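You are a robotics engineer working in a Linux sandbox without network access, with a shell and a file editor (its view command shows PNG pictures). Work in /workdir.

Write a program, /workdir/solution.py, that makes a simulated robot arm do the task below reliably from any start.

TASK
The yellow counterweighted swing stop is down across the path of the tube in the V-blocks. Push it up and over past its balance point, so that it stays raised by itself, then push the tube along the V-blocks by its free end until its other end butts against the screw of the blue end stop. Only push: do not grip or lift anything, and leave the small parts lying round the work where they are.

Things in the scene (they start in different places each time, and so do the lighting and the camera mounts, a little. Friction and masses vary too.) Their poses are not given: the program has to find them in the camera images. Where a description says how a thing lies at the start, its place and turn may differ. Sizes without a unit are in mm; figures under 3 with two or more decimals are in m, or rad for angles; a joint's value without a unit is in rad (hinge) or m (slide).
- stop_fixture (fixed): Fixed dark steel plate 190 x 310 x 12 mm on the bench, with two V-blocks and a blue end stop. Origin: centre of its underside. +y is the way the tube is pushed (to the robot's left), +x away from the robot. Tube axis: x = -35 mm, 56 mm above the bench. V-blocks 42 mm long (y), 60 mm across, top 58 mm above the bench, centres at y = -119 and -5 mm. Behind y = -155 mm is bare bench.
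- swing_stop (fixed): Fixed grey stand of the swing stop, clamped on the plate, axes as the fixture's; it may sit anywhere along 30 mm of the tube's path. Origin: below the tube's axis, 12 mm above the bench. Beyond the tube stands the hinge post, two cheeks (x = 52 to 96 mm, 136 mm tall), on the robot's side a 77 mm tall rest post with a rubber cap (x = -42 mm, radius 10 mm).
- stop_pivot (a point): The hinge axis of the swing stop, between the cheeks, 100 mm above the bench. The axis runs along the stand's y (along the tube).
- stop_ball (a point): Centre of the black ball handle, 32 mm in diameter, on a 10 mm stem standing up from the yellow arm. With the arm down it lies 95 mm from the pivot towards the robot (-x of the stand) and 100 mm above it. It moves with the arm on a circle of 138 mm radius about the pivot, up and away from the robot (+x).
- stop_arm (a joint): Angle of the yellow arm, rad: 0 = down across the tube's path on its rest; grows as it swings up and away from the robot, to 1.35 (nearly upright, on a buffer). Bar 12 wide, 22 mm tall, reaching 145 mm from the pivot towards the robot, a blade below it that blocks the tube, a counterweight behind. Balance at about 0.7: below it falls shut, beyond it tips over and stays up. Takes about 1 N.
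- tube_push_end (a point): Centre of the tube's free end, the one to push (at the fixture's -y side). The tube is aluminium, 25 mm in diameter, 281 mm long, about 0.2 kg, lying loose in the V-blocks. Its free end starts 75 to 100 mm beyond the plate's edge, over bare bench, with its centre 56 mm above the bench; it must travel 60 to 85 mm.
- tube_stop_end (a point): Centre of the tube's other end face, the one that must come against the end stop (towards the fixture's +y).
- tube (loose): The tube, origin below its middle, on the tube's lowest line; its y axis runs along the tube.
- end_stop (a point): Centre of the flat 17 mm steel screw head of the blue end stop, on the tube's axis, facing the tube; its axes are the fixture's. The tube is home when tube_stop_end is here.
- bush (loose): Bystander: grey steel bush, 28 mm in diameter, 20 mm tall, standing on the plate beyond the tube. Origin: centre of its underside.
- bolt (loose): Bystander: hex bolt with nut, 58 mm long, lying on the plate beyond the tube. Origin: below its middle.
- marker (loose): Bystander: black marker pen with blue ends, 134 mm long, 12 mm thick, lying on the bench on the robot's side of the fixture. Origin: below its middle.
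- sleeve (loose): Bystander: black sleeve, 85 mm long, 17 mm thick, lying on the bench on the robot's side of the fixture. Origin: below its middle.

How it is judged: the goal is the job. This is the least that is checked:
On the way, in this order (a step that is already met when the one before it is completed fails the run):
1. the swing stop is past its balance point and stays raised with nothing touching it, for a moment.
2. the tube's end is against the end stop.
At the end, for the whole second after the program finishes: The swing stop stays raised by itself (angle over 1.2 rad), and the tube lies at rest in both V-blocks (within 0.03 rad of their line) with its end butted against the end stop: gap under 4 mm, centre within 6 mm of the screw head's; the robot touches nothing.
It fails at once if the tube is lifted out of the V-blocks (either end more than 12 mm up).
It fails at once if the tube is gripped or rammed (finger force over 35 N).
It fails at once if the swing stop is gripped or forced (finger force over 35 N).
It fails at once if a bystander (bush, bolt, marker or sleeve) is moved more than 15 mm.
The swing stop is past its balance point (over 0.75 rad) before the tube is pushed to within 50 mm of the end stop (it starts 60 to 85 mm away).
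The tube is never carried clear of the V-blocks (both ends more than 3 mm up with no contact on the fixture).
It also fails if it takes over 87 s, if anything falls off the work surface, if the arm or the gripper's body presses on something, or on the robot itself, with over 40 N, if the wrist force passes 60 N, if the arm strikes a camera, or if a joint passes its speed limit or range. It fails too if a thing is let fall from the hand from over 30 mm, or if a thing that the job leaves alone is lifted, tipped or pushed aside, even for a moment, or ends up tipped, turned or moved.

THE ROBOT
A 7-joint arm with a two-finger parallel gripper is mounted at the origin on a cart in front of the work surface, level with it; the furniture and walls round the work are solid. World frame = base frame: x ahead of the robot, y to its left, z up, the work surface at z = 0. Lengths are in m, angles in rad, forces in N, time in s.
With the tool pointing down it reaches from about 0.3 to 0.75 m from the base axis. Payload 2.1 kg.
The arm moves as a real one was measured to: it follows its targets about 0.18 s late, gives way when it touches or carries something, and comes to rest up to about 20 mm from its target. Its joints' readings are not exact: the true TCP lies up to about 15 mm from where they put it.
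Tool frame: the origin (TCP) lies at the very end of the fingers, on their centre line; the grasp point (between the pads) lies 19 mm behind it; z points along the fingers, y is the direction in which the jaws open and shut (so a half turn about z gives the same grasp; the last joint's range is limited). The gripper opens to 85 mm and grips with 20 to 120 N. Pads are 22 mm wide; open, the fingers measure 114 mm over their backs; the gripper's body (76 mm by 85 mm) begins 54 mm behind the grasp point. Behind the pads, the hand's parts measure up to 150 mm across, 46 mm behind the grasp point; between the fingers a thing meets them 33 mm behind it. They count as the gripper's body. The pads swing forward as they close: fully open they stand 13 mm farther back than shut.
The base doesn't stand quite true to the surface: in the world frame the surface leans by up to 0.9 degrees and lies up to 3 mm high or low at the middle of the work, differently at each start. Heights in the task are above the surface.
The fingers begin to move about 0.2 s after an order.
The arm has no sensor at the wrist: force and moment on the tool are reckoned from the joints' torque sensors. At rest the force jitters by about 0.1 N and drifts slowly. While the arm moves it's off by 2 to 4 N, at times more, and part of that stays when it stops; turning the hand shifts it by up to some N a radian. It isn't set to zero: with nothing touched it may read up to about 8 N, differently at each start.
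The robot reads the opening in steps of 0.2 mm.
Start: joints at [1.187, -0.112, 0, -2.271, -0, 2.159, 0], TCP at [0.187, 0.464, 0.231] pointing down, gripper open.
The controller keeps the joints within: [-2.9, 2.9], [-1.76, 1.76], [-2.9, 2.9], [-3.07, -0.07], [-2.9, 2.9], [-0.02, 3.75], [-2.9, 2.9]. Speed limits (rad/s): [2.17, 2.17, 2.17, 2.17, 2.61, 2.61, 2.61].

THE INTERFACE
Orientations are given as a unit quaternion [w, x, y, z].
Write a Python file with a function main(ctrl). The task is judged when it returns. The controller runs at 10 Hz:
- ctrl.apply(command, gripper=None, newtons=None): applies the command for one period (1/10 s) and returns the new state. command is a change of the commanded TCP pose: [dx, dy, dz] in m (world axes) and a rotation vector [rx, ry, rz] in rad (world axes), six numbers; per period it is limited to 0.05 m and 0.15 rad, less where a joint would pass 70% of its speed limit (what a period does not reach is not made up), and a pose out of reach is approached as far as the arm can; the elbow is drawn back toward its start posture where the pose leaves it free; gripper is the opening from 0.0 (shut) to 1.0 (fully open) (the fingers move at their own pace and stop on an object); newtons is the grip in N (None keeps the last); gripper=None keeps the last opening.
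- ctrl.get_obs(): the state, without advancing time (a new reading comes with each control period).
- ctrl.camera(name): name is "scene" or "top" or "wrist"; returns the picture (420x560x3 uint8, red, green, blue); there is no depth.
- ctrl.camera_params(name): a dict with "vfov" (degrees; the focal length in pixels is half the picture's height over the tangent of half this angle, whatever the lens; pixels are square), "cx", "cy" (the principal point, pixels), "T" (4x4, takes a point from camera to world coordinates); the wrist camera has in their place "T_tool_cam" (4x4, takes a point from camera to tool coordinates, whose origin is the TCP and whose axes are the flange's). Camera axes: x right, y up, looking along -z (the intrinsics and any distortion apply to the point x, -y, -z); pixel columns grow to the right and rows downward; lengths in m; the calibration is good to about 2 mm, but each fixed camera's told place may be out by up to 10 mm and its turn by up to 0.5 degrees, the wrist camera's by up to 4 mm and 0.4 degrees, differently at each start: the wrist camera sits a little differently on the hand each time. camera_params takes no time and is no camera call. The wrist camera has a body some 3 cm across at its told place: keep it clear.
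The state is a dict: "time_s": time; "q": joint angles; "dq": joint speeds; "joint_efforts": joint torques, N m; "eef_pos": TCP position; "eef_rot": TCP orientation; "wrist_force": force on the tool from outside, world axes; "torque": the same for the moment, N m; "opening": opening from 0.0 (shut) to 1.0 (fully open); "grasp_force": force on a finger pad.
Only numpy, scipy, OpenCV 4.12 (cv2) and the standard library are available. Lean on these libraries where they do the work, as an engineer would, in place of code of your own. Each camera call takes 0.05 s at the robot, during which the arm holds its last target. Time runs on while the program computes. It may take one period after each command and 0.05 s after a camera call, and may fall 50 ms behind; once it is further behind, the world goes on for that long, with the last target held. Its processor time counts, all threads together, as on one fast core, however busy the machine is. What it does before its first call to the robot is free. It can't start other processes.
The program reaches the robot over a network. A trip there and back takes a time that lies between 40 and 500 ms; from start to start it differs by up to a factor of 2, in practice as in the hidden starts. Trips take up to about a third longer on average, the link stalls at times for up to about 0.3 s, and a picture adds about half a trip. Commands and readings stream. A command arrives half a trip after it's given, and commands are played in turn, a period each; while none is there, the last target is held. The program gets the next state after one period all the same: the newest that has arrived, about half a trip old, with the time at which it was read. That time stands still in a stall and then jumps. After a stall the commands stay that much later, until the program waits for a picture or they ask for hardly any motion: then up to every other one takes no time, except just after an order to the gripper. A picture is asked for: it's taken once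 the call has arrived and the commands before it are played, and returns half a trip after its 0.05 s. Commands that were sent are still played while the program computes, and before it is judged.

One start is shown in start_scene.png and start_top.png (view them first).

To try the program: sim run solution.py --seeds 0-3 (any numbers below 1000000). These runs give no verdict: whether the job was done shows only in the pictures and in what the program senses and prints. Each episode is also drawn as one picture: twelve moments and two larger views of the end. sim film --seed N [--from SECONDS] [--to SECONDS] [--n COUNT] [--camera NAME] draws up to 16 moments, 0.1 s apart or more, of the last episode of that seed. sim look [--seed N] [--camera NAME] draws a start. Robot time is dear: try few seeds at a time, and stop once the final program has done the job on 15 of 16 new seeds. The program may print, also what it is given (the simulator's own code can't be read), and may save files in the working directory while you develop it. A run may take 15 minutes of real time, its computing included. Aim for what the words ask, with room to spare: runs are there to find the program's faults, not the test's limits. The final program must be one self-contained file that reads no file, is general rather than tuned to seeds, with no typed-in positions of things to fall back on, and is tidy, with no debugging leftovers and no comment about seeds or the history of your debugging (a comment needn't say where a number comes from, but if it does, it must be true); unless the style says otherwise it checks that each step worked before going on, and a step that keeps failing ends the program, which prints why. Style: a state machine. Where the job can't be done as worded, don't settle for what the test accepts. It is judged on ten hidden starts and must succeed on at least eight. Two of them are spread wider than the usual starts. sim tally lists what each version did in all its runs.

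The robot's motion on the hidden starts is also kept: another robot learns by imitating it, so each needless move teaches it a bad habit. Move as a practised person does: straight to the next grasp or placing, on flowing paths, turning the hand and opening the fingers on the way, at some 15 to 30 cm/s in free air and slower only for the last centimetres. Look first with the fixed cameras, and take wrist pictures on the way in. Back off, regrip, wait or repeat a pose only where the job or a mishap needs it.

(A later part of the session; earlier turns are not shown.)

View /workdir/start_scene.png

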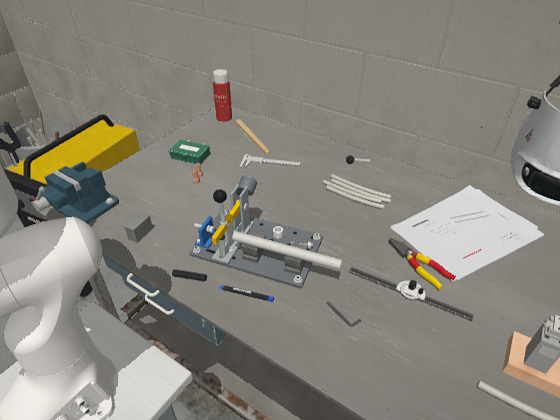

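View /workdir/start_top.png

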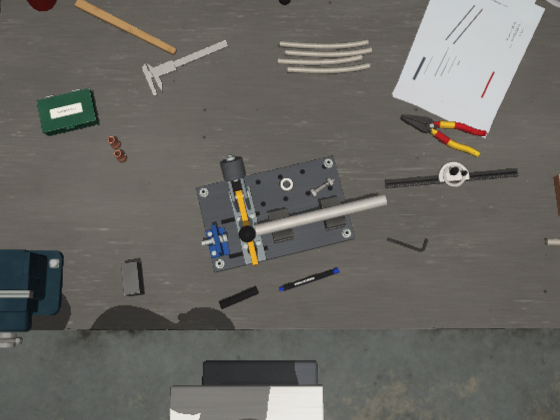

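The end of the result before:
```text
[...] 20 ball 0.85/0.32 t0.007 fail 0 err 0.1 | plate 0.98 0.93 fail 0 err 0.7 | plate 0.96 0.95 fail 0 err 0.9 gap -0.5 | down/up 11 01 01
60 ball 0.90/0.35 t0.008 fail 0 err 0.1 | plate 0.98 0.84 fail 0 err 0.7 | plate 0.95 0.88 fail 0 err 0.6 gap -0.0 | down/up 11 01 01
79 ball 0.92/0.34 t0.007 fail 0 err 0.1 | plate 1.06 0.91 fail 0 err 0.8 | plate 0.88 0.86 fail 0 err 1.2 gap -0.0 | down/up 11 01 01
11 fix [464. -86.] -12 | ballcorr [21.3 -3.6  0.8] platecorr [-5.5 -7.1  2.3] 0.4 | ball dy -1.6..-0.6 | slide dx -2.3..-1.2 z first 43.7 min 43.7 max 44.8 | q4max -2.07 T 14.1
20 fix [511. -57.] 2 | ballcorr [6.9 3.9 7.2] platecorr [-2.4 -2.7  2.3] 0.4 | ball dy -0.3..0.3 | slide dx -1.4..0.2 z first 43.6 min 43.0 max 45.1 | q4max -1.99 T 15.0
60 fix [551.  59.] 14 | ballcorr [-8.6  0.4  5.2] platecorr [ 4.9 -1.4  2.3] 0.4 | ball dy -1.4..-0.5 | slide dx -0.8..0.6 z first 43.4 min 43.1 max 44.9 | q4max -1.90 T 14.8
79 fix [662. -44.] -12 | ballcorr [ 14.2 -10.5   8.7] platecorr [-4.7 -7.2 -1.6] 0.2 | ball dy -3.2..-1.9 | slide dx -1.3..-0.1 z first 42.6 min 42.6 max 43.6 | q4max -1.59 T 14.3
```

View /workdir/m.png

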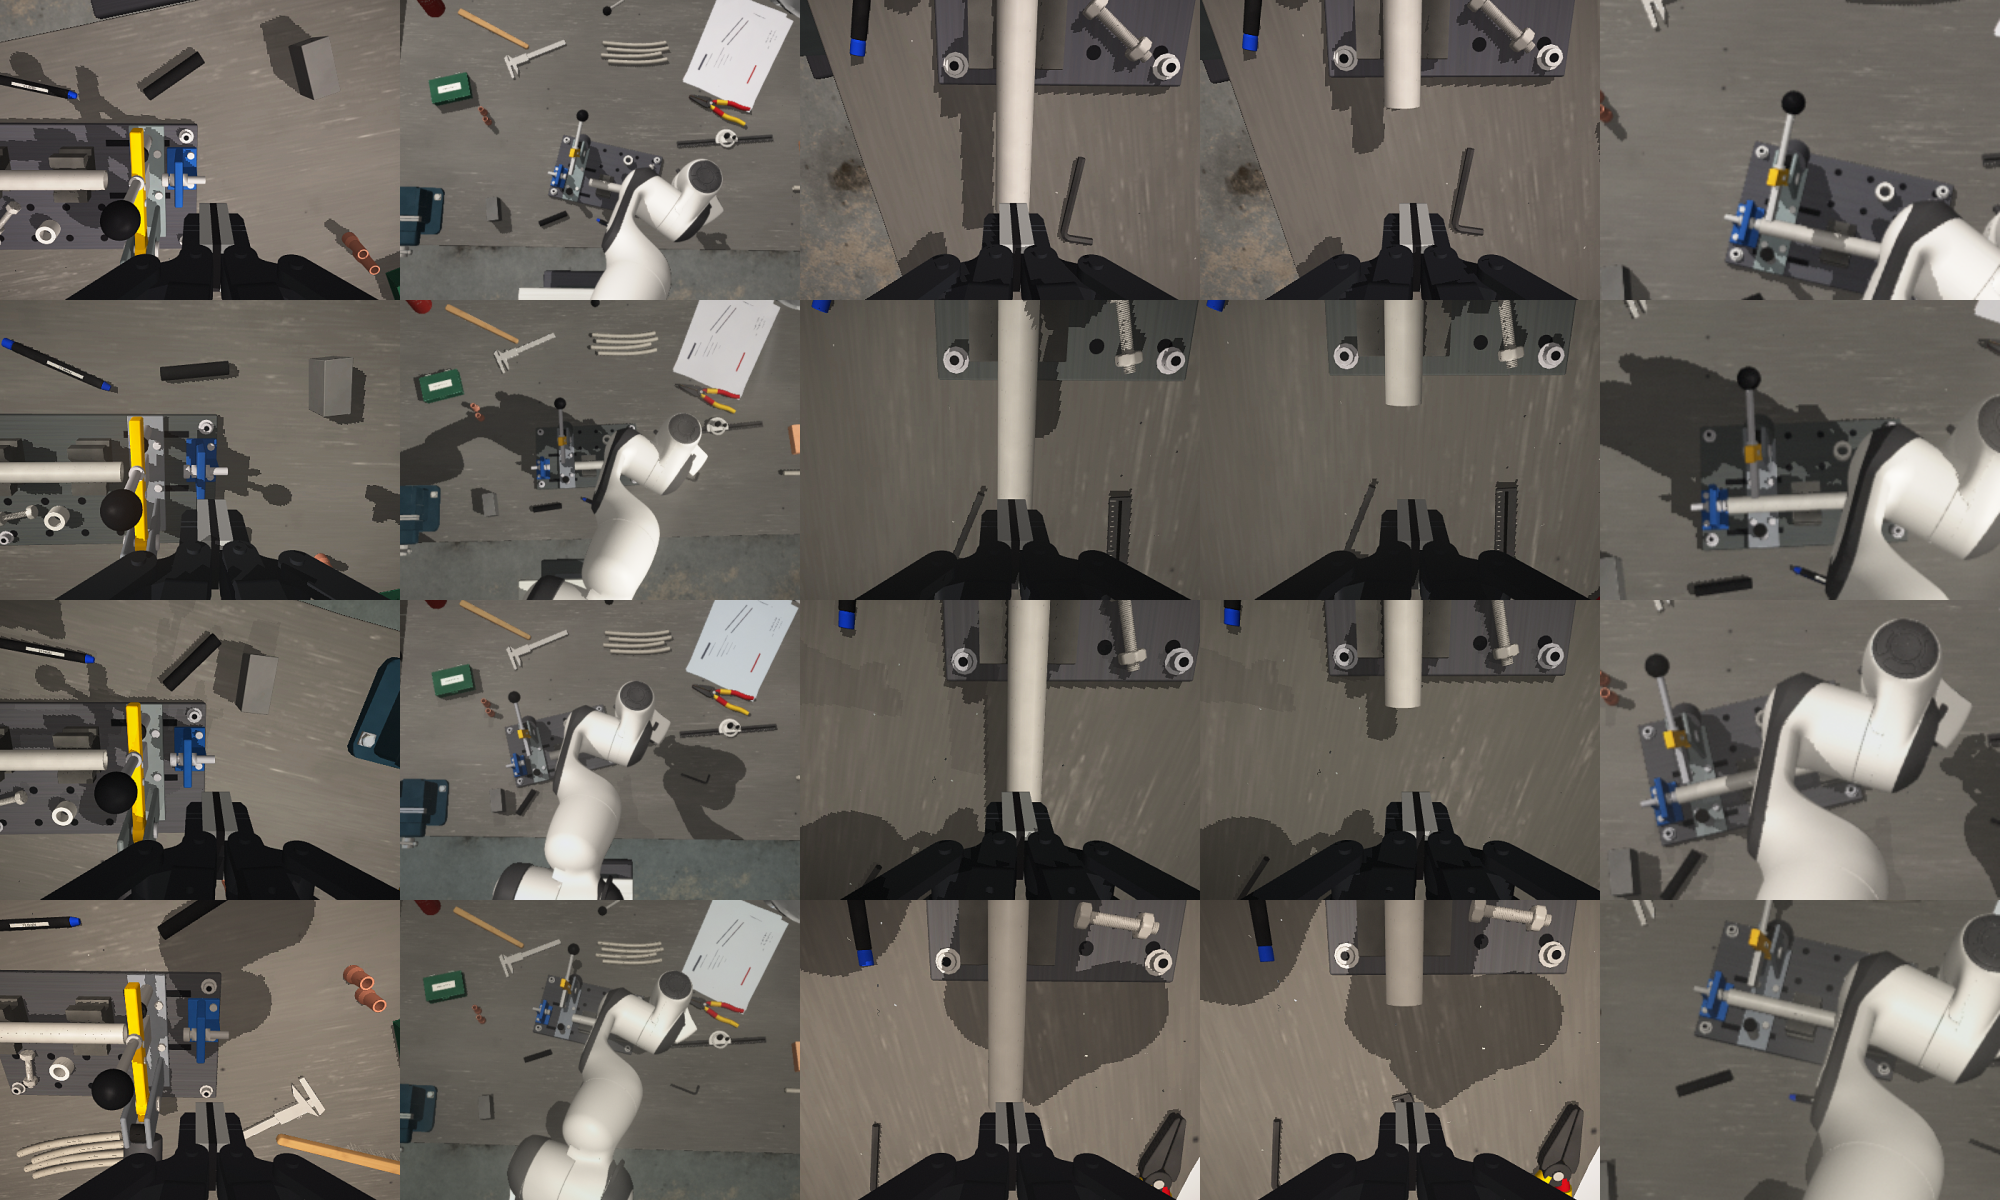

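```bash
cd /workdir; sed -i 's/+ (-0.03, 0.07, 0.09)/+ (-0.025, 0.07, 0.10)/' solution.py
python3 show.py 79 | sed -n '28,66p' | cut -c1-75,95-140
cat > fault_tail.py <<'E'

_n=Counter()
_lb=locate_ball
def locate_ball(v,g):
    _n['b']+=1
    if _n['b']==1: return None
    c=_lb(v,g)
    return c+(0,0,0.07) if _n['b']==2 else c
_sb=Job.sight_ball
_gb=Job.go_to_ball
def _g(self):
    self.fixture=self.seen_fixture; return _gb(self)
Job.go_to_ball=_g
_lp=Job.sight_plate
def _p(self):
    _n['p']+=1; r=_lp(self)
    if _n['p']==1: self.fixture=self.fixture.shifted(0,-0.034,0)
    return r
Job.sight_plate=_p
_cs=Job.check_stop
def _c(self):
    if _n['p']==1 and not _n['c']: _n['c']=1; self.fixture=self.fixture.shifted(0,0.034,0); self.arm.follow([(self.plate_lookout(),NEAR)])
    return _cs(self)
Job.check_stop=_c
def lean_to_reach(p,u): return 0.4
E
cat solution.py fault_tail.py rec_tail.py > dev.py; sim run dev.py --seeds 27; mv d/r_*.pkl d/sf.pkl
```

```text
  pic wrist 3.53
26 3.62 ref [-104.   141.4  281.3] tcp [-104.9  139.   277.1] off [0. 0. 0.] tilt [13.  -1.7] yaw 0.6
27 3.73 ref [-104.1  139.4  279. ] tcp [-104.9  139.   277.1] off [0. 0. 0.] tilt [13.  -1.7] yaw 0.6
28 3.82 ref [-104.4  132.8  271.6] tcp [-104.9  138.9  277.1] off [0. 0. 0.] tilt [13.  -1.7] yaw 0.6
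29 3.93 ref [-104.9  120.8  258.1] tcp [-104.3  138.8  277.3] off [0. 0. 0.] tilt [13.1 -1.6] yaw 0.5
30 4.00 ref [-105.6  104.4  239.4] tcp [-102.9  138.5  277.1] off [0. 0. 0.] tilt [13.4 -1.5] yaw 0.4
31 4.12 ref [-106.1   88.4  219.2] tcp [-100.6  134.6  271.1] off [0. 0. 0.] tilt [13.9 -1.2] yaw 0.2
32 4.23 ref [-105.9   76.6  200.1] tcp [-99.7 123.9 258.3] off [0. 0. 0.] Filt [14.1 -1.1] yaw 0.3
33 4.33 ref [-104.9   69.4  183. ] tcp [-100.   109.1  242.7] off [0. 0. 0.] tilt [14.3 -1. ] yaw 0.4
34 4.43 ref [-101.7   66.2  171.2] tcp [-101.8   92.1  224.5] off [0. 0. 0.] tilt [14.3 -0.9] yaw 0.4
35 4.53 ref [-95.9  64.8 166.2] tcp [-104.9   77.   206.3] off [0. 0. 0.] Filt [14.2 -0.7] yaw 0.3
36 4.60 ref [-87.9  64.1 168. ] tcp [-106.    69.9  194.2] off [0. 0. 0.] Filt [14.1 -0.7] yaw 0.3
37 4.73 ref [-78.7  64.  174.5] tcp [-104.6   62.9  172.7] off [0. 0. 0.] Filt [13.7 -0.7] yaw 0.2
38 4.83 ref [-69.2  64.  181.9] tcp [-101.8   61.2  163.1] off [0. 0. 0.] Filt [13.3 -0.8] yaw 0.1
39 4.94 ref [-59.7  64.  189.2] tcp [-92.8  61.6 161.1] off [0. 0. 0.] F [- [13.4 -0.9] yaw 0.0
40 4.99 ref [-49.8  64.  195.8] tcp [-87.9  62.  163. ] off [0. 0. 0.] F [  [13.5 -0.9] yaw -0.0
41 5.12 ref [-39.4  64.  201.7] tcp [-76.1  62.1 172.3] off [0. 0. 0.] F [- [13.3 -1. ] yaw -0.0
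42 5.22 ref [-28.5  64.  206.6] tcp [-67.2  61.9 181.6] off [0. 0. 0.] F [- [13.4 -1. ] yaw -0.1
43 5.33 ref [-17.3  64.  210.5] tcp [-56.5  61.6 190.5] off [0. 0. 0.] F [- [13.5 -0.9] yaw -0.1
44 5.42 ref [ -5.7  64.  213.5] tcp [-47.5  61.5 196.5] off [0. 0. 0.] F [- [13.5 -0.9] yaw -0.1
45 5.53 ref [  6.1  64.  215.4] tcp [-38.   61.4 202.9] off [0. 0. 0.] F [- [13.5 -0.9] yaw -0.1
46 5.59 ref [ 18.   64.  216.3] tcp [-31.   61.3 206.5] off [0. 0. 0.] F [- [13.6 -0.9] yaw -0.1
47 5.72 ref [ 29.6  63.9 216.9] tcp [-16.9  61.  212.6] off [0. 0. 0.] F [- [13.7 -0.9] yaw -0.1
48 5.83 ref [ 39.8  62.9 220.2] tcp [ -3.9  60.9 216.5] off [0. 0. 0.] F [- [13.8 -0.9] yaw -0.1
49 5.92 ref [ 47.9  60.7 227.9] tcp [  7.4  60.9 218.8] off [0. 0. 0.] F [- [13.9 -0.9] yaw -0.1
50 6.03 ref [ 52.8  54.9 238.8] tcp [ 20.7  60.7 220.2] off [0. 0. 0.] F [  [14. -1.] yaw -0.1
51 6.09 ref [ 53.5  42.5 249.2] tcp [ 28.4  60.5 220.5] off [0. 0. 0.] F [- [14. -1.] yaw -0.1
52 6.23 ref [ 50.9  25.  254.6] tcp [ 41.6  58.7 221.2] off [0. 0. 0.] F [  [13.6 -1.2] yaw -0.1
53 6.33 ref [ 45.8   5.1 253.8] tcp [ 48.9  54.7 227. ] off [0. 0. 0.] F [  [13.5 -1.2] yaw -0.1
54 6.43 ref [ 39.9 -13.3 248.5] tcp [ 53.3  45.9 237.5] off [0. 0. 0.] F [  [13.7 -1.1] yaw -0.2
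55 6.53 ref [ 34.2 -29.1 240.7] tcp [ 54.7  32.5 246.7] off [0. 0. 0.] F [  [14.1 -0.9] yaw -1.0
56 6.60 ref [ 28.6 -44.  232. ] tcp [ 53.9  18.8 251.8] off [0. 0. 0.] F [  [14.1 -0.7] yaw -2.5
57 6.73 ref [ 22.9 -59.  223.4] tcp [ 47.7  -8.5 252. ] off [0. 0. 0.] F [- [13.6 -0.5] yaw -6.4
58 6.81 ref [ 17.3 -73.9 214.8] tcp [ 42.5 -23.  247.7] off [0. 0. 0.] F [  [12.9 -0.7] yaw -9.9
59 6.92 ref [ 11.6 -88.9 206.1] tcp [ 33.8 -40.8 237.1] off [0. 0. 0.] F [  [11.6 -1. ] yaw -16.3
60 7.04 ref [   5.9 -103.8  197.5] tcp [ 25.6 -56.1 225.1] off [0. 0. 0.] Filt [10.2 -1.1] yaw -23.3
61 7.13 ref [   0.3 -118.8  188.8] tcp [ 19.4 -68.6 216.3] off [0. 0. 0.] Filt [ 9.3 -1.1] yaw -28.8
62 7.21 ref [  -5.4 -133.7  180.2] tcp [ 14.6 -79.6 209.9] off [0. 0. 0.] Filt [ 8.5 -1.2] yaw -33.4
63 7.33 ref [ -11.  -148.7  171.6] tcp [  7.  -97.4 200.7] off [0. 0. 0.] Filt [ 7.4 -1.1] yaw -40.6
seed 27: ran (32.66 s, 0.16 s of it while the program computed)
  peaks (forces smoothed over 0.04 s; joint_speed as a share of its limit): {'wrist_N': 8.14, 'joint_speed': 0.29}
  printed:
    SIGHT_BALL: the wrist camera does not show the ball; trying again.
    CHECK_STOP: the swing stop is still down; trying again.
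    PUSH_TUBE: the fingers did not feel the tube meet the end stop; trying again.
    The swing stop is raised and the tube is home (gap seen: -0.0 mm).
seed 27 drawn, picture: /workdir/pics/film_16_27.png
1 run
```

```bash
cd /workdir; sim film --seed 79 --from 4.8 --to 6.6 --n 16 --camera wrist;  sim film --seed 11 --from 4.7 --to 6.5 --n 16 --camera wrist; python3 -c "
import cv2,numpy as np
a=np.hstack([cv2.imread(f) for f in ('pics/part_2_79.png','pics/part_3_11.png')]);cv2.imwrite('m.png',(255*(a/255.)**.7).astype('uint8'))"
```

View /workdir/pics/film_16_27.png

View /workdir/m.png

```text
picture: /workdir/pics/part_2_79.png
picture: /workdir/pics/part_3_11.png
```

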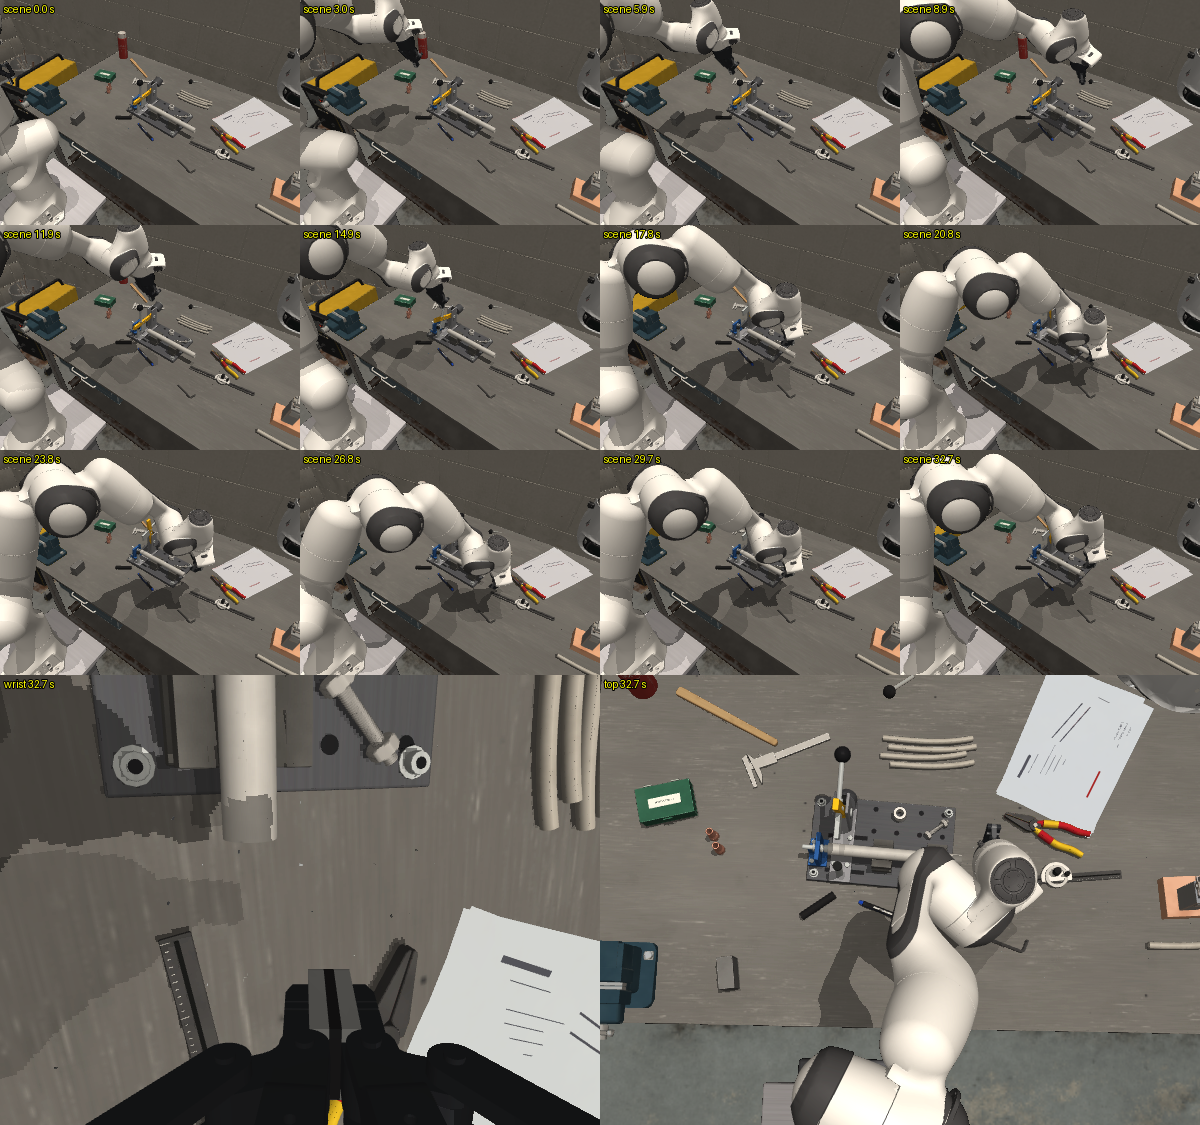

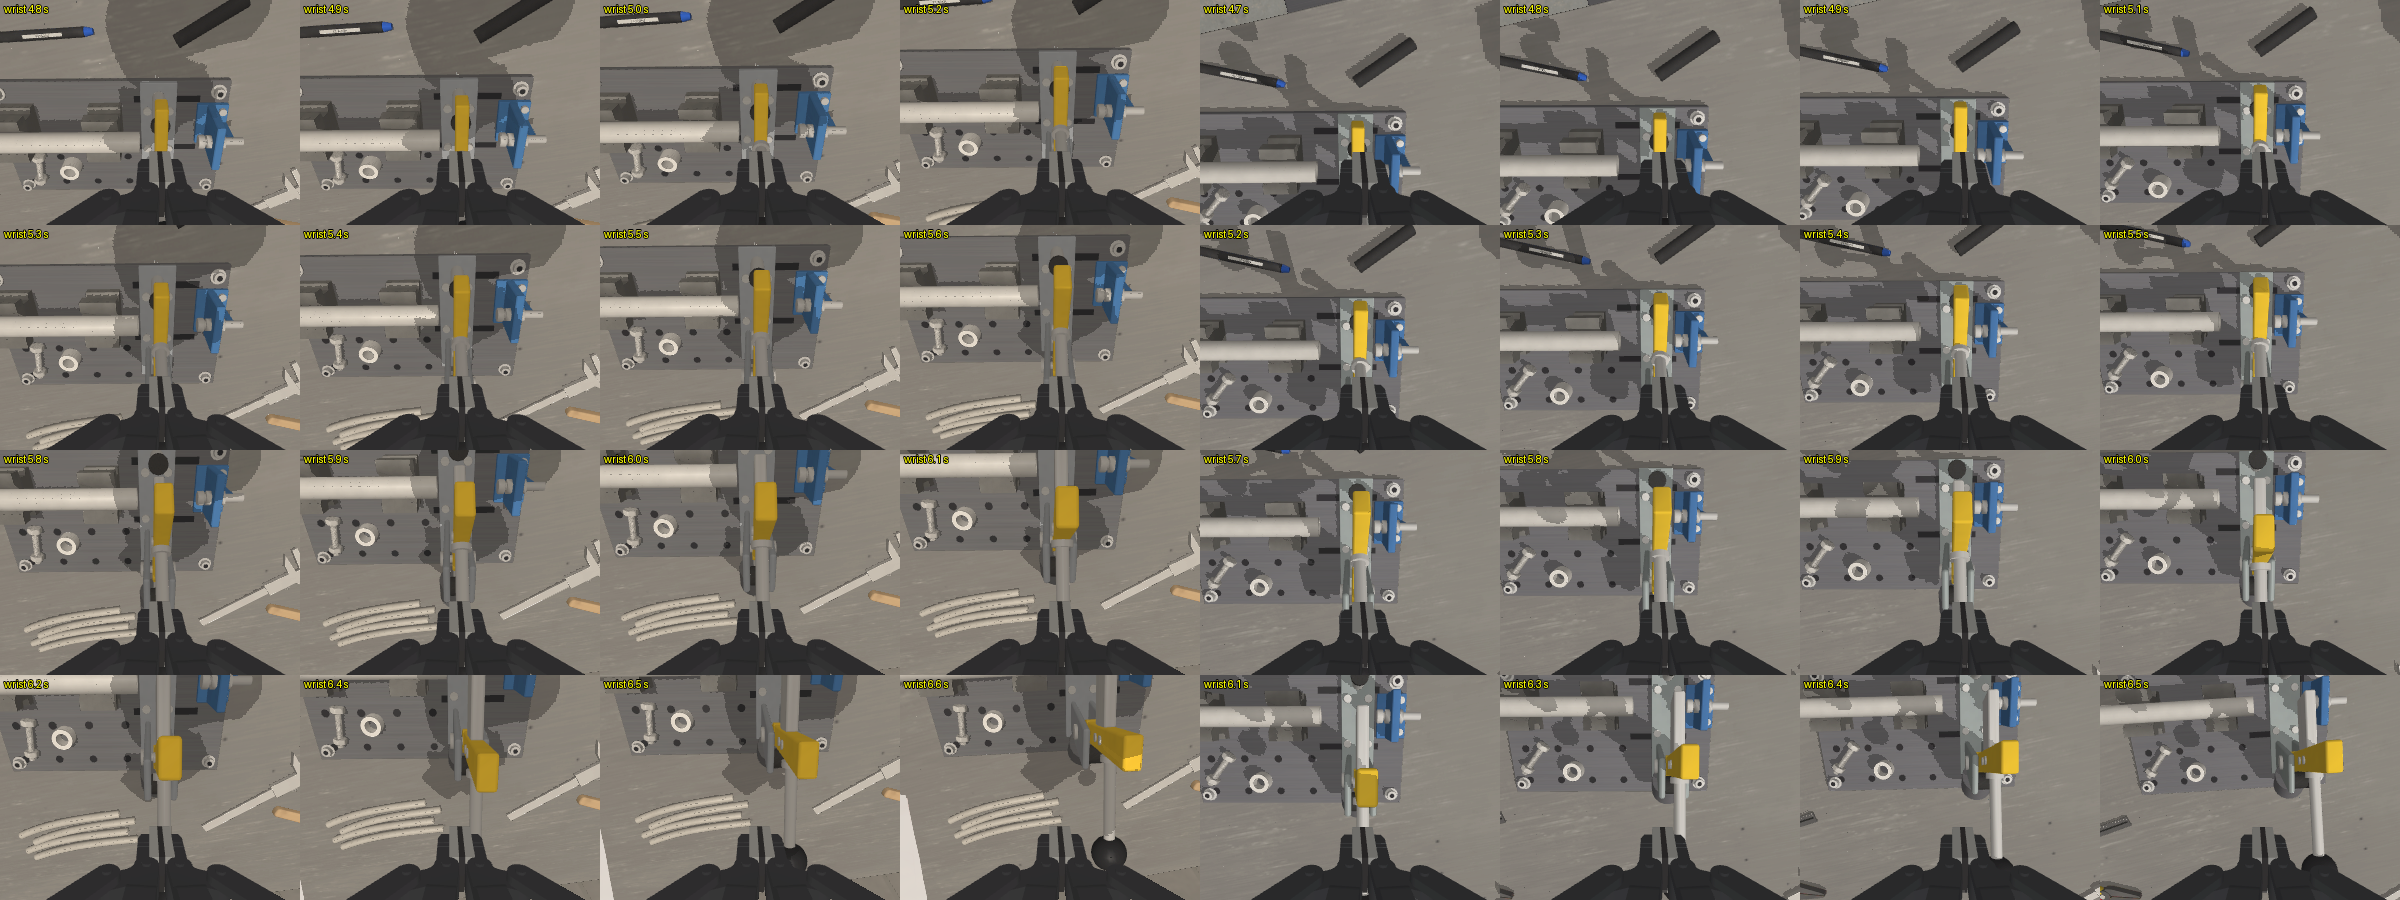

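```bash
cd /workdir; cat solution.py; awk 'length>110{print FILENAME": "FNR": "length}' solution.py
```

```text
"""Tip the swing stop over, then slide the tube home, pushing with the edge of the shut fingers.

The top camera finds the fixture. A wrist picture on the way to each push corrects that for the
errors of the camera's mount and of the joint readings. Lengths are in m, angles in rad.
"""
from collections import Counter
from enum import Enum, auto

import cv2
import numpy as np
from scipy import ndimage
from scipy.optimize import least_squares
from scipy.signal import fftconvolve
from scipy.spatial.transform import Rotation

cv2.setNumThreads(1)

# The shape of the work, in the fixture's own axes.
TUBE_X, TUBE_Z, TUBE_RADIUS, TUBE_LENGTH = -0.035, 0.056, 0.0125, 0.281
TUBE_HOME_Y = -0.170                    # of the free end, when the other end is on the end stop
TUBE_START_Y = -0.2425                  # of the free end, in the middle of its range
SCREWS = np.array([(x, y, 0.022) for y in (-0.14, 0.14) for x in (-0.08, 0.08)])
PIVOT_X, PIVOT_Z = 0.037, 0.100
BALL, BALL_RADIUS = (-0.095, 0.100), 0.016
BAR_END = [(x, 0) for x in np.linspace(-0.14, -0.115, 9)]
RAISED_ANGLE = 1.35

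# The arm: links as (a, d, alpha), the stiffness of its controller and its joints' friction.
LINKS = [(0, 0.333, 0), (0, 0, -np.pi / 2), (0, 0.316, np.pi / 2), (0.0825, 0, np.pi / 2),
         (-0.0825, 0.384, -np.pi / 2), (0, 0, np.pi / 2), (0.088, 0.2804, np.pi / 2)]
JOINT_STIFFNESS = np.diag([40, 30, 50, 25, 35, 25, 10])
HAND_STIFFNESS = np.diag([400, 400, 400, 15, 15, 15])
JOINT_FRICTION = np.array([0.5, 1.3, 0.3, 1.3, 0.3, 0.5, 0.4])
PAD_HALF_WIDTH = 0.011

PERIOD = 0.1
FAST, NEAR, SWING, SLIDE, CREEP = 0.28, 0.17, 0.12, 0.06, 0.025     # m/s
TURN_RATE = 1.1                                                     # rad/s
SEATED_FORCE, BLOCKED_FORCE = 4.0, 10.0                             # N
MAX_GAP = 0.003
MAX_TRIES = 3


def unit(v):
    return v / np.linalg.norm(v, axis=-1, keepdims=True)


def span(low, high, step):
    return np.arange(low, high + step / 2, step)


def square(half, cell):
    """The points of a square grid about the origin, as an (n, n, 2) array."""
    offsets = span(-half, half, cell)
    return np.stack(np.meshgrid(offsets, offsets, indexing="ij"), axis=-1)


def peak(scores):
    return np.unravel_index(np.argmax(scores), scores.shape)


class Frame:
    """A level frame: an origin and a turn about the vertical."""

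    def __init__(self, origin, yaw):
        self.origin, self.yaw = np.asarray(origin, float), yaw
        self.axes = Rotation.from_euler("z", yaw).as_matrix()

    def at(self, x, y, z):
        return self.origin + np.stack(np.broadcast_arrays(x, y, z), axis=-1) @ self.axes.T

    def grid(self, xs, ys, z):
        return self.at(xs[:, None], ys[None, :], z)

    def local(self, point):
        return (point - self.origin) @ self.axes

    def shifted(self, x, y, z):
        return Frame(self.at(x, y, z), self.yaw)


def on_swing_arm(place, stop_y, angle):
    """The fixture coordinates of a place (x, z from the pivot, arm down) on the arm at this angle."""
    (x, z), c, s = place, np.cos(angle), np.sin(angle)
    return np.array([PIVOT_X + c * x + s * z, stop_y, PIVOT_Z - s * x + c * z])


# ------------------------------------------------------------------------------------------ vision

class View:
    """One picture with its camera's pose, to be read at points of the world."""

    def __init__(self, rgb, params, pose):
        self.focal = rgb.shape[0] / 2 / np.tan(np.radians(params["vfov"]) / 2)
        self.centre = np.array([params["cx"], params["cy"]])
        self.eye, self.axes = pose[:3, 3], pose[:3, :3]
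        self.rgb = rgb.astype(np.float32)
        self.grey = cv2.cvtColor(self.rgb, cv2.COLOR_RGB2GRAY) + 12
        self.light = np.log(self.grey)      # contrasts in it are much the same in light and shade
        hsv = cv2.cvtColor(rgb, cv2.COLOR_RGB2HSV)
        self.yellow = cv2.inRange(hsv, (16, 155, 50), (38, 255, 255)).astype(np.float32) / 255

    def project(self, points):
        p = (points - self.eye) @ self.axes
        return self.centre + self.focal * p[..., :2] * (1, -1) / -p[..., 2:]

    def read(self, channel, points):
        pixels = self.project(points).astype(np.float32)
        return cv2.remap(channel, pixels, None, cv2.INTER_LINEAR, borderMode=cv2.BORDER_REPLICATE)

    def facing(self, point):
        """Two unit vectors square to the line of sight to a point."""
        sight = unit(point - self.eye)
        across = unit(np.cross(self.axes[:, 1], sight))
        return np.array([across, np.cross(sight, across)])

    def edges(self, points, across, reach):
        """Near each point, where the brightness changes most along `across`; unclear ones are left out."""
        steps = np.linspace(-reach, reach, 41)
        profile = self.read(self.grey, points[:, None] + steps[:, None] * across[..., None, :])
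        change = ndimage.uniform_filter1d(np.gradient(profile, axis=1), 3, axis=1)
        change = np.abs(change) / profile.mean(axis=1)[:, None]
        best = change.argmax(axis=1)
        weight = change.clip(1e-9) * (np.abs(np.arange(len(steps)) - best[:, None]) <= 3)
        found = points + across * (weight @ steps / weight.sum(axis=1))[:, None]
        return found[(weight.sum(axis=1) > 0.06) & (best > 0) & (best < len(steps) - 1)]


def screw_scores(view, fixture, screw, reach, cell):
    """How well a bright screw head with a dark socket fits, over a square about its expected place."""
    size = 0.014
    radius = np.linalg.norm(square(size, cell), axis=-1)
    socket, head, plate = (((inner <= radius) & (radius < outer)).astype(np.float32)
                           for inner, outer in ((0, 0.0035), (0.0042, 0.0085), (0.0115, size)))
    kernel = head / head.sum() - 0.4 * socket / socket.sum() - 0.6 * plate / plate.sum()
    light = view.read(view.light, fixture.at(*screw) + square(reach + size, cell) @ fixture.axes.T[:2])
    return cv2.matchTemplate(light, kernel, cv2.TM_CCORR)


def outline_scores(view, guess, reach, cell):
    """How much of a ball's outline shows, whatever its contrast, over a square facing the camera."""
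    size = BALL_RADIUS + 0.002
    light = view.read(view.light, guess + square(reach + size, cell) @ view.facing(guess))
    slope = ndimage.gaussian_filter(light, 1, order=(1, 0)) + 1j * ndimage.gaussian_filter(light, 1, order=(0, 1))
    grain = slope ** 2 / (np.abs(slope) ** 2 + 0.04 ** 2)       # squaring forgets which side is brighter
    spoke = square(size, cell) @ (1, 1j)
    ring = np.abs(np.abs(spoke) - BALL_RADIUS) < 0.0012
    return fftconvolve(grain, ring * np.exp(-2j * np.angle(spoke)) / ring.sum(), mode="valid").real


def search_tube(view):
    """Search the view for a bright bar of the tube's size with a yellow bar across its line.
    Returns the frame of its middle, or None."""
    cell, sight = 0.004, -view.axes[:, 2]
    middle = view.eye + sight * (TUBE_Z - view.eye[2]) / sight[2]
    xs, ys = span(-0.32, 0.32, cell), span(-0.44, 0.44, cell)
    best_score, best = 0.2, None
    for yaw in np.radians(span(-42, 42, 3)):
        frame = Frame(middle, yaw)
        light = view.read(view.light, frame.grid(xs, ys, 0))
        flanks = np.maximum(np.roll(light, 5, axis=0), np.roll(light, -5, axis=0))
        ridge = np.tanh(2 * (ndimage.uniform_filter1d(light, 5, axis=0) - flanks).clip(0))
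        tube = ndimage.uniform_filter1d(ridge, round(TUBE_LENGTH / cell), axis=1)
        yellow = view.read(view.yellow, frame.grid(xs, ys + 0.18, PIVOT_Z - TUBE_Z))
        bar = ndimage.maximum_filter1d(ndimage.uniform_filter(yellow, (35, 3)), 21, axis=1)
        score = tube * (bar / 0.3).clip(0, 1)
        i, j = peak(score)
        if score[i, j] > best_score:
            best_score, best = score[i, j], frame.shifted(xs[i], ys[j], 0)
    return best


def fit_tube_line(view, tube):
    """Turn and shift the frame of the tube's middle onto the line between its two sides, or None."""
    ys = span(-0.12, 0.12, 0.005)
    for reach in (0.008, 0.004):
        across = tube.axes[:, 0]
        sides = [view.edges(tube.at(s * TUBE_RADIUS, ys, 0), across, reach) - s * TUBE_RADIUS * across
                 for s in (-1, 1)]
        if min(map(len, sides)) < len(ys) / 4:
            return None
        x, y, _ = tube.local(np.vstack(sides)).T
        shift, slope = least_squares(lambda p: (p[0] + p[1] * y - x) / 0.001, (0, 0), loss="soft_l1").x
        tube = Frame(tube.at(shift, 0, 0), tube.yaw - np.arctan(slope))
    return tube


def find_tube_end(view, frame, reach):
    """Where along the frame's y, the tube's axis, the rim of its free end shows."""
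    turn = np.radians(span(-50, 50, 10))[:, None]
    ys = span(-reach, reach, 0.0005)
    far_side = 1 if frame.local(view.eye)[1] > 0 else -1
    rims = frame.at(TUBE_RADIUS * np.sin(turn), ys, far_side * TUBE_RADIUS * np.cos(turn))
    change = np.gradient(ndimage.uniform_filter1d(view.read(view.rgb, rims), 3, axis=1), axis=1)
    strength = np.sqrt(np.linalg.norm(change, axis=2)).mean(axis=0)
    return ys[np.argmax(ndimage.uniform_filter1d(strength, 3))]


def shows_bar(view, fixture, stop_y, angle, reach):
    """Whether the yellow arm's outer end shows within `reach` of where it lies at this angle."""
    points = fixture.at(*np.transpose([on_swing_arm(place, stop_y, angle) for place in BAR_END]))
    shifts = square(reach, 0.002).reshape(-1, 1, 2) @ view.facing(points[0])
    return view.read(view.yellow, points + shifts).mean(axis=1).max() > 0.6


def locate_work(view):
    """The fixture's frame, the y of the swing stop and the y of the tube's free end, or None."""
    tube = search_tube(view)
    tube = tube and fit_tube_line(view, tube)
    if tube is None:
        return None
    end = tube.shifted(0, -TUBE_LENGTH / 2, 0)
    end = end.shifted(0, find_tube_end(view, end, 0.02), 0)
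    fixture = end.shifted(-TUBE_X, -TUBE_START_Y, -TUBE_Z)

    reach, cell = 0.032, 0.001
    scores = np.mean([screw_scores(view, fixture, screw, reach, cell) for screw in SCREWS], axis=0)
    along = scores[np.abs(span(-reach, reach, cell)) < 0.006].max(axis=0)
    fixture = fixture.shifted(0, along.argmax() * cell - reach, 0)

    ys = span(0.03, 0.12, 0.001)
    bar = view.read(view.yellow, fixture.grid(span(-0.10, -0.01, 0.002), ys, PIVOT_Z)).mean(axis=0)
    if along.max() < 0.1 or bar.max() < 0.2:
        return None
    return fixture, np.average(ys, weights=bar ** 2), fixture.local(end.origin)[1]


def locate_ball(view, guess):
    """The centre of the black ball from close by, its distance taken from its size, or None."""
    def misfit(centre, rays):
        return (np.linalg.norm(np.cross(rays, centre - view.eye), axis=1) - BALL_RADIUS) / 0.0003

    reach, cell = 0.045, 0.001
    centre = guess + square(reach, cell)[peak(outline_scores(view, guess, reach, cell))] @ view.facing(guess)
    turn = np.linspace(0, 2 * np.pi, 72, endpoint=False)
    outward = np.column_stack([np.cos(turn), np.sin(turn)]) @ view.facing(centre)
    for window in (0.003, 0.002):
        rays = unit(view.edges(centre + BALL_RADIUS * outward, outward, window) - view.eye)
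        if len(rays) < len(turn) / 2:
            return None
        fit = least_squares(misfit, centre, args=(rays,), loss="cauchy", x_scale=0.001)
        centre = fit.x
    is_round = np.sum(np.abs(fit.fun) < 2) > len(turn) / 2
    return centre if is_round and np.linalg.norm(centre - guess) < 0.06 else None


def locate_plate(view, guess):
    """The fixture's frame from close by, from the two screws beside the tube's free end, or None."""
    reach, cell, slack = 0.025, 0.0005, 21
    screws = SCREWS[:2]
    maps = [screw_scores(view, guess, screw, reach, cell) for screw in screws]
    agreed = sum(ndimage.maximum_filter(scores, slack) for scores in maps)
    near = ndimage.maximum_filter(agreed == agreed.max(), slack)
    if min(scores[near].max() for scores in maps) < 0.2:
        return None
    shifts = np.array([peak(np.where(near, scores, -np.inf)) for scores in maps]) * cell - reach
    rays = guess.at(*screws.T) + shifts @ guess.axes.T[:2] - view.eye
    first, second = view.eye + rays * np.linalg.norm(screws[1] - screws[0]) / np.linalg.norm(rays[1] - rays[0])
    dx, dy, _ = second - first
    return Frame(first, np.arctan2(dy, dx)).shifted(*-screws[0])


# ------------------------------------------------------------------------------------------ motion

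def jacobian(q):
    """How the TCP's position and turn change with the joint angles."""
    rotation, position, axes, points = np.eye(3), np.zeros(3), [], []
    for (a, d, alpha), angle in zip(LINKS, q):
        position = position + a * rotation[:, 0]
        rotation = rotation @ Rotation.from_euler("XZ", (alpha, angle)).as_matrix()
        position = position + d * rotation[:, 2]
        axes.append(rotation[:, 2])
        points.append(position)
    return np.hstack([np.cross(axes, position - np.array(points)), axes]).T


def hand_rotation(pose):
    return Rotation.from_rotvec((pose[3], pose[4], 0)) * Rotation.from_euler("ZX", (pose[5], np.pi))


class Arm:
    """Streams smooth paths to the robot.

    A pose is (x, y, z, tilt about x, tilt about y, heading of the tool's x); untilted it points down.
    """

    def __init__(self, ctrl):
        self.ctrl = ctrl
        self.obs = ctrl.get_obs()
        heading = self.tool_pose()[:3, 0]
        self.pose = np.r_[self.obs["eef_pos"], 0, 0, np.arctan2(heading[1], heading[0])]
        self.command = self.pose
        self.drag = np.zeros(7)         # which way each joint last moved, -1 to 1

    def tool_pose(self):
        pose = np.eye(4)
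        pose[:3, :3] = Rotation.from_quat(self.obs["eef_rot"], scalar_first=True).as_matrix()
        pose[:3, 3] = self.obs["eef_pos"]
        return pose

    def look(self, name):
        rgb, params = self.ctrl.camera(name), self.ctrl.camera_params(name)
        self.obs = self.ctrl.get_obs()
        pose = self.tool_pose() @ params["T_tool_cam"] if name == "wrist" else params["T"]
        return View(rgb, params, np.asarray(pose))

    def friction_lead(self, move):
        """How far the command must run ahead to overcome the joints' friction in this move."""
        jac = jacobian(self.obs["q"])
        self.drag = np.clip(self.drag + np.linalg.pinv(jac) @ move / 0.006, -1, 1)
        stiffness = JOINT_STIFFNESS + jac.T @ HAND_STIFFNESS @ jac
        return jac @ np.linalg.solve(stiffness, JOINT_FRICTION * self.drag)

    def step(self, pose):
        command = pose + self.friction_lead(pose - self.pose)
        turn = (hand_rotation(command) * hand_rotation(self.command).inv()).as_rotvec()
        self.obs = self.ctrl.apply(np.r_[command[:3] - self.command[:3], turn], gripper=0.0, newtons=20)
        self.pose, self.command = pose, command

    def path(self, legs):
        """One pose a period along legs of (pose, speed), with the corners and ends rounded."""
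        poses = np.array([self.pose] + [pose for pose, _ in legs])
        moves = np.diff(poses, axis=0)
        durations = np.maximum(np.linalg.norm(moves[:, :3], axis=1) / [speed for _, speed in legs],
                               np.linalg.norm(moves[:, 3:], axis=1) / TURN_RATE)
        times = np.r_[0, np.cumsum(durations)]
        fine = np.arange(-0.2, times[-1] + 0.3, PERIOD / 10)
        track = np.column_stack([np.interp(fine, times, column) for column in poses.T])
        for window in (35, 15):
            track = ndimage.uniform_filter1d(track, window, axis=0, mode="nearest")
        return track[10::10]

    def follow(self, legs):
        for pose in self.path(legs):
            self.step(pose)

    def settle(self):
        """Let the hand, which runs behind its commands, arrive."""
        for _ in range(2):
            self.step(self.pose)


def lean_to_reach(point, upright_reach):
    """How far the fingers should point outward so that the arm is not stretched straight."""
    return float(np.clip(3.5 * (np.hypot(*point[:2]) - upright_reach), 0, 0.4))


# -------------------------------------------------------------------------------------------- task

class State(Enum):
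    SURVEY = auto()
    GO_TO_BALL = auto()
    SIGHT_BALL = auto()
    RAISE_STOP = auto()
    CHECK_STOP = auto()
    SIGHT_PLATE = auto()
    PUSH_TUBE = auto()
    CHECK_TUBE = auto()
    DONE = auto()


class StepFailed(Exception):
    """A step did not work; `retry` is the state from which it can be tried again."""

    def __init__(self, reason, retry):
        super().__init__(reason)
        self.retry = retry


class Job:
    """The states: each method named after one does its work and returns the next."""

    def __init__(self, ctrl):
        self.arm = Arm(ctrl)
        self.seen_fixture = None        # where the top camera puts it
        self.fixture = None             # where the joint readings put it
        self.stop_y = self.end_y = None
        self.ball_lean = self.tube_lean = 0.0

    def hand_pose(self, point, turn, lean):
        return np.r_[self.fixture.at(*point), -lean * self.fixture.axes[:2, 1], self.fixture.yaw + turn]

    def ball_pose(self, point):
        return self.hand_pose(point, 0, self.ball_lean)

    def tube_pose(self, y, z):
        return self.hand_pose((TUBE_X, y, z), -np.pi / 2, self.tube_lean)

    def plate_lookout(self):
        return self.tube_pose(TUBE_HOME_Y - 0.042, 0.135)

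    def change_view(self):
        """Move up and aside, so that the next wrist picture is a different one."""
        self.arm.follow([(self.arm.pose + np.r_[self.fixture.axes @ (0, 0.015, 0.02), 0, 0, 0], NEAR)])
        self.arm.settle()

    def look_at_plate(self, state):
        view = self.arm.look("wrist")
        fixture = locate_plate(view, self.fixture)
        if fixture is None:
            self.change_view()
            raise StepFailed("the wrist camera does not show the plate's screws", state)
        return view, fixture

    def survey(self):
        found = locate_work(self.arm.look("top"))
        if found is None:
            raise StepFailed("the top camera does not show the fixture", State.SURVEY)
        self.seen_fixture, self.stop_y, self.end_y = found
        self.fixture = self.seen_fixture
        self.ball_lean = lean_to_reach(self.fixture.at(*on_swing_arm(BALL, self.stop_y, 0.9)), 0.66)
        self.tube_lean = lean_to_reach(self.fixture.at(TUBE_X, self.end_y - 0.045, 0), 0.72)
        return State.GO_TO_BALL

    def go_to_ball(self):
        lookout = on_swing_arm(BALL, self.stop_y, 0) + (-0.025, 0.07, 0.10)
        legs = [(self.ball_pose(lookout), FAST)]
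        if self.fixture.local(self.arm.pose[:3])[1] < self.stop_y:     # the way leads over the swing stop
            legs.insert(0, (self.ball_pose(lookout - (0, 0.18, 0)), FAST))
        self.arm.follow(legs)
        self.arm.settle()
        return State.SIGHT_BALL

    def sight_ball(self):
        guess = self.fixture.at(*on_swing_arm(BALL, self.stop_y, 0))
        centre = locate_ball(self.arm.look("wrist"), guess)
        if centre is None:
            self.change_view()
            raise StepFailed("the wrist camera does not show the ball", State.SIGHT_BALL)
        self.fixture = Frame(self.fixture.origin + centre - guess, self.fixture.yaw)
        return State.RAISE_STOP

    def raise_stop(self):
        """Come up behind the ball, take it over the top of its arc, and go on to the tube's free end."""
        c, s = np.cos(self.ball_lean), np.sin(self.ball_lean)

        def behind_ball(angle, aside=(0, 0, 0)):
            # The fingers climb a little faster than the ball, so that their friction helps to raise it.
            overlap = 0.021 - 0.008 * angle
            tip = overlap * np.array([s, 0, -c]) - (BALL_RADIUS + PAD_HALF_WIDTH) * np.array([c, 0, s])
            return self.ball_pose(on_swing_arm(BALL, self.stop_y, angle) + tip + aside)

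        self.arm.follow([(behind_ball(0, (-0.028, 0.008, 0.03)), FAST),
                         (behind_ball(0, (-0.024, 0, -0.016)), NEAR),
                         *[(behind_ball(angle), SWING) for angle in span(0, 1, 0.1)],
                         (behind_ball(1, (0.012, -0.01, 0.04)), NEAR),
                         (behind_ball(1, (0, -0.06, 0.045)), FAST),
                         (self.plate_lookout(), FAST)])
        return State.CHECK_STOP

    def check_stop(self):
        # The top camera placed the fixture, so only the scene camera needs room for the mounts' errors.
        for camera, reach in (("top", 0.012), ("scene", 0.03)):
            view = self.arm.look(camera)
            if shows_bar(view, self.seen_fixture, self.stop_y, 0, reach):
                raise StepFailed("the swing stop is still down", State.GO_TO_BALL)
            if shows_bar(view, self.seen_fixture, self.stop_y, RAISED_ANGLE, reach):
                return State.SIGHT_PLATE
        raise StepFailed("neither fixed camera shows the swing stop raised", State.CHECK_STOP)

    def sight_plate(self):
        self.fixture = self.look_at_plate(State.SIGHT_PLATE)[1]
        return State.PUSH_TUBE

    def push_tube(self):
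        """Slide the tube level along its axis until the end stop pushes back, then draw clear."""
        arm, axis, height = self.arm, self.fixture.axes[:, 1], TUBE_Z - 0.010
        touch, home = self.end_y - PAD_HALF_WIDTH, TUBE_HOME_Y - PAD_HALF_WIDTH
        forces, seated = [], False
        # The run-up lets the hand level out first: dragged down, the overhanging tube would tip.
        for pose in arm.path([(self.tube_pose(touch - 0.028, 0.09), FAST),
                              (self.tube_pose(touch - 0.036, height), NEAR),
                              (self.tube_pose(home - 0.004, height), SLIDE),
                              (self.tube_pose(home + 0.03, height), CREEP)]):
            arm.step(pose)
            _, y, z = self.fixture.local(arm.obs["eef_pos"])
            if z < TUBE_Z + 0.005:
                forces.append(-arm.obs["wrist_force"] @ axis)
                resistance = np.mean(forces[-2:]) - np.median(forces)
                seated = y > home - 0.012 and resistance > SEATED_FORCE
                if seated or resistance > BLOCKED_FORCE:
                    break
        arm.follow([(self.tube_pose(y - 0.024, height), NEAR),
                    (self.tube_pose(y - 0.028, 0.09), NEAR),
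                    (self.plate_lookout(), NEAR)])
        arm.settle()
        if not seated:
            raise StepFailed("the fingers did not feel the tube meet the end stop", State.CHECK_STOP)
        return State.CHECK_TUBE

    def check_tube(self):
        view, fixture = self.look_at_plate(State.CHECK_TUBE)
        gap = -find_tube_end(view, fixture.shifted(TUBE_X, TUBE_HOME_Y, TUBE_Z), 0.01)
        if gap > MAX_GAP:
            raise StepFailed(f"the tube is {gap * 1000:.1f} mm short of the end stop", State.PUSH_TUBE)
        print(f"The swing stop is raised and the tube is home (gap seen: {gap * 1000:.1f} mm).")
        return State.DONE


def main(ctrl):
    job, state, failures = Job(ctrl), State.SURVEY, Counter()
    while state is not State.DONE:
        try:
            state = getattr(job, state.name.lower())()
        except StepFailed as failure:
            failures[state] += 1
            if failures[state] >= MAX_TRIES:
                print(f"Giving up in {state.name}: {failure}.")
                return
            print(f"{state.name}: {failure}; trying again.")
            state = failure.retry
solution.py: 144: 114
solution.py: 258: 111
```

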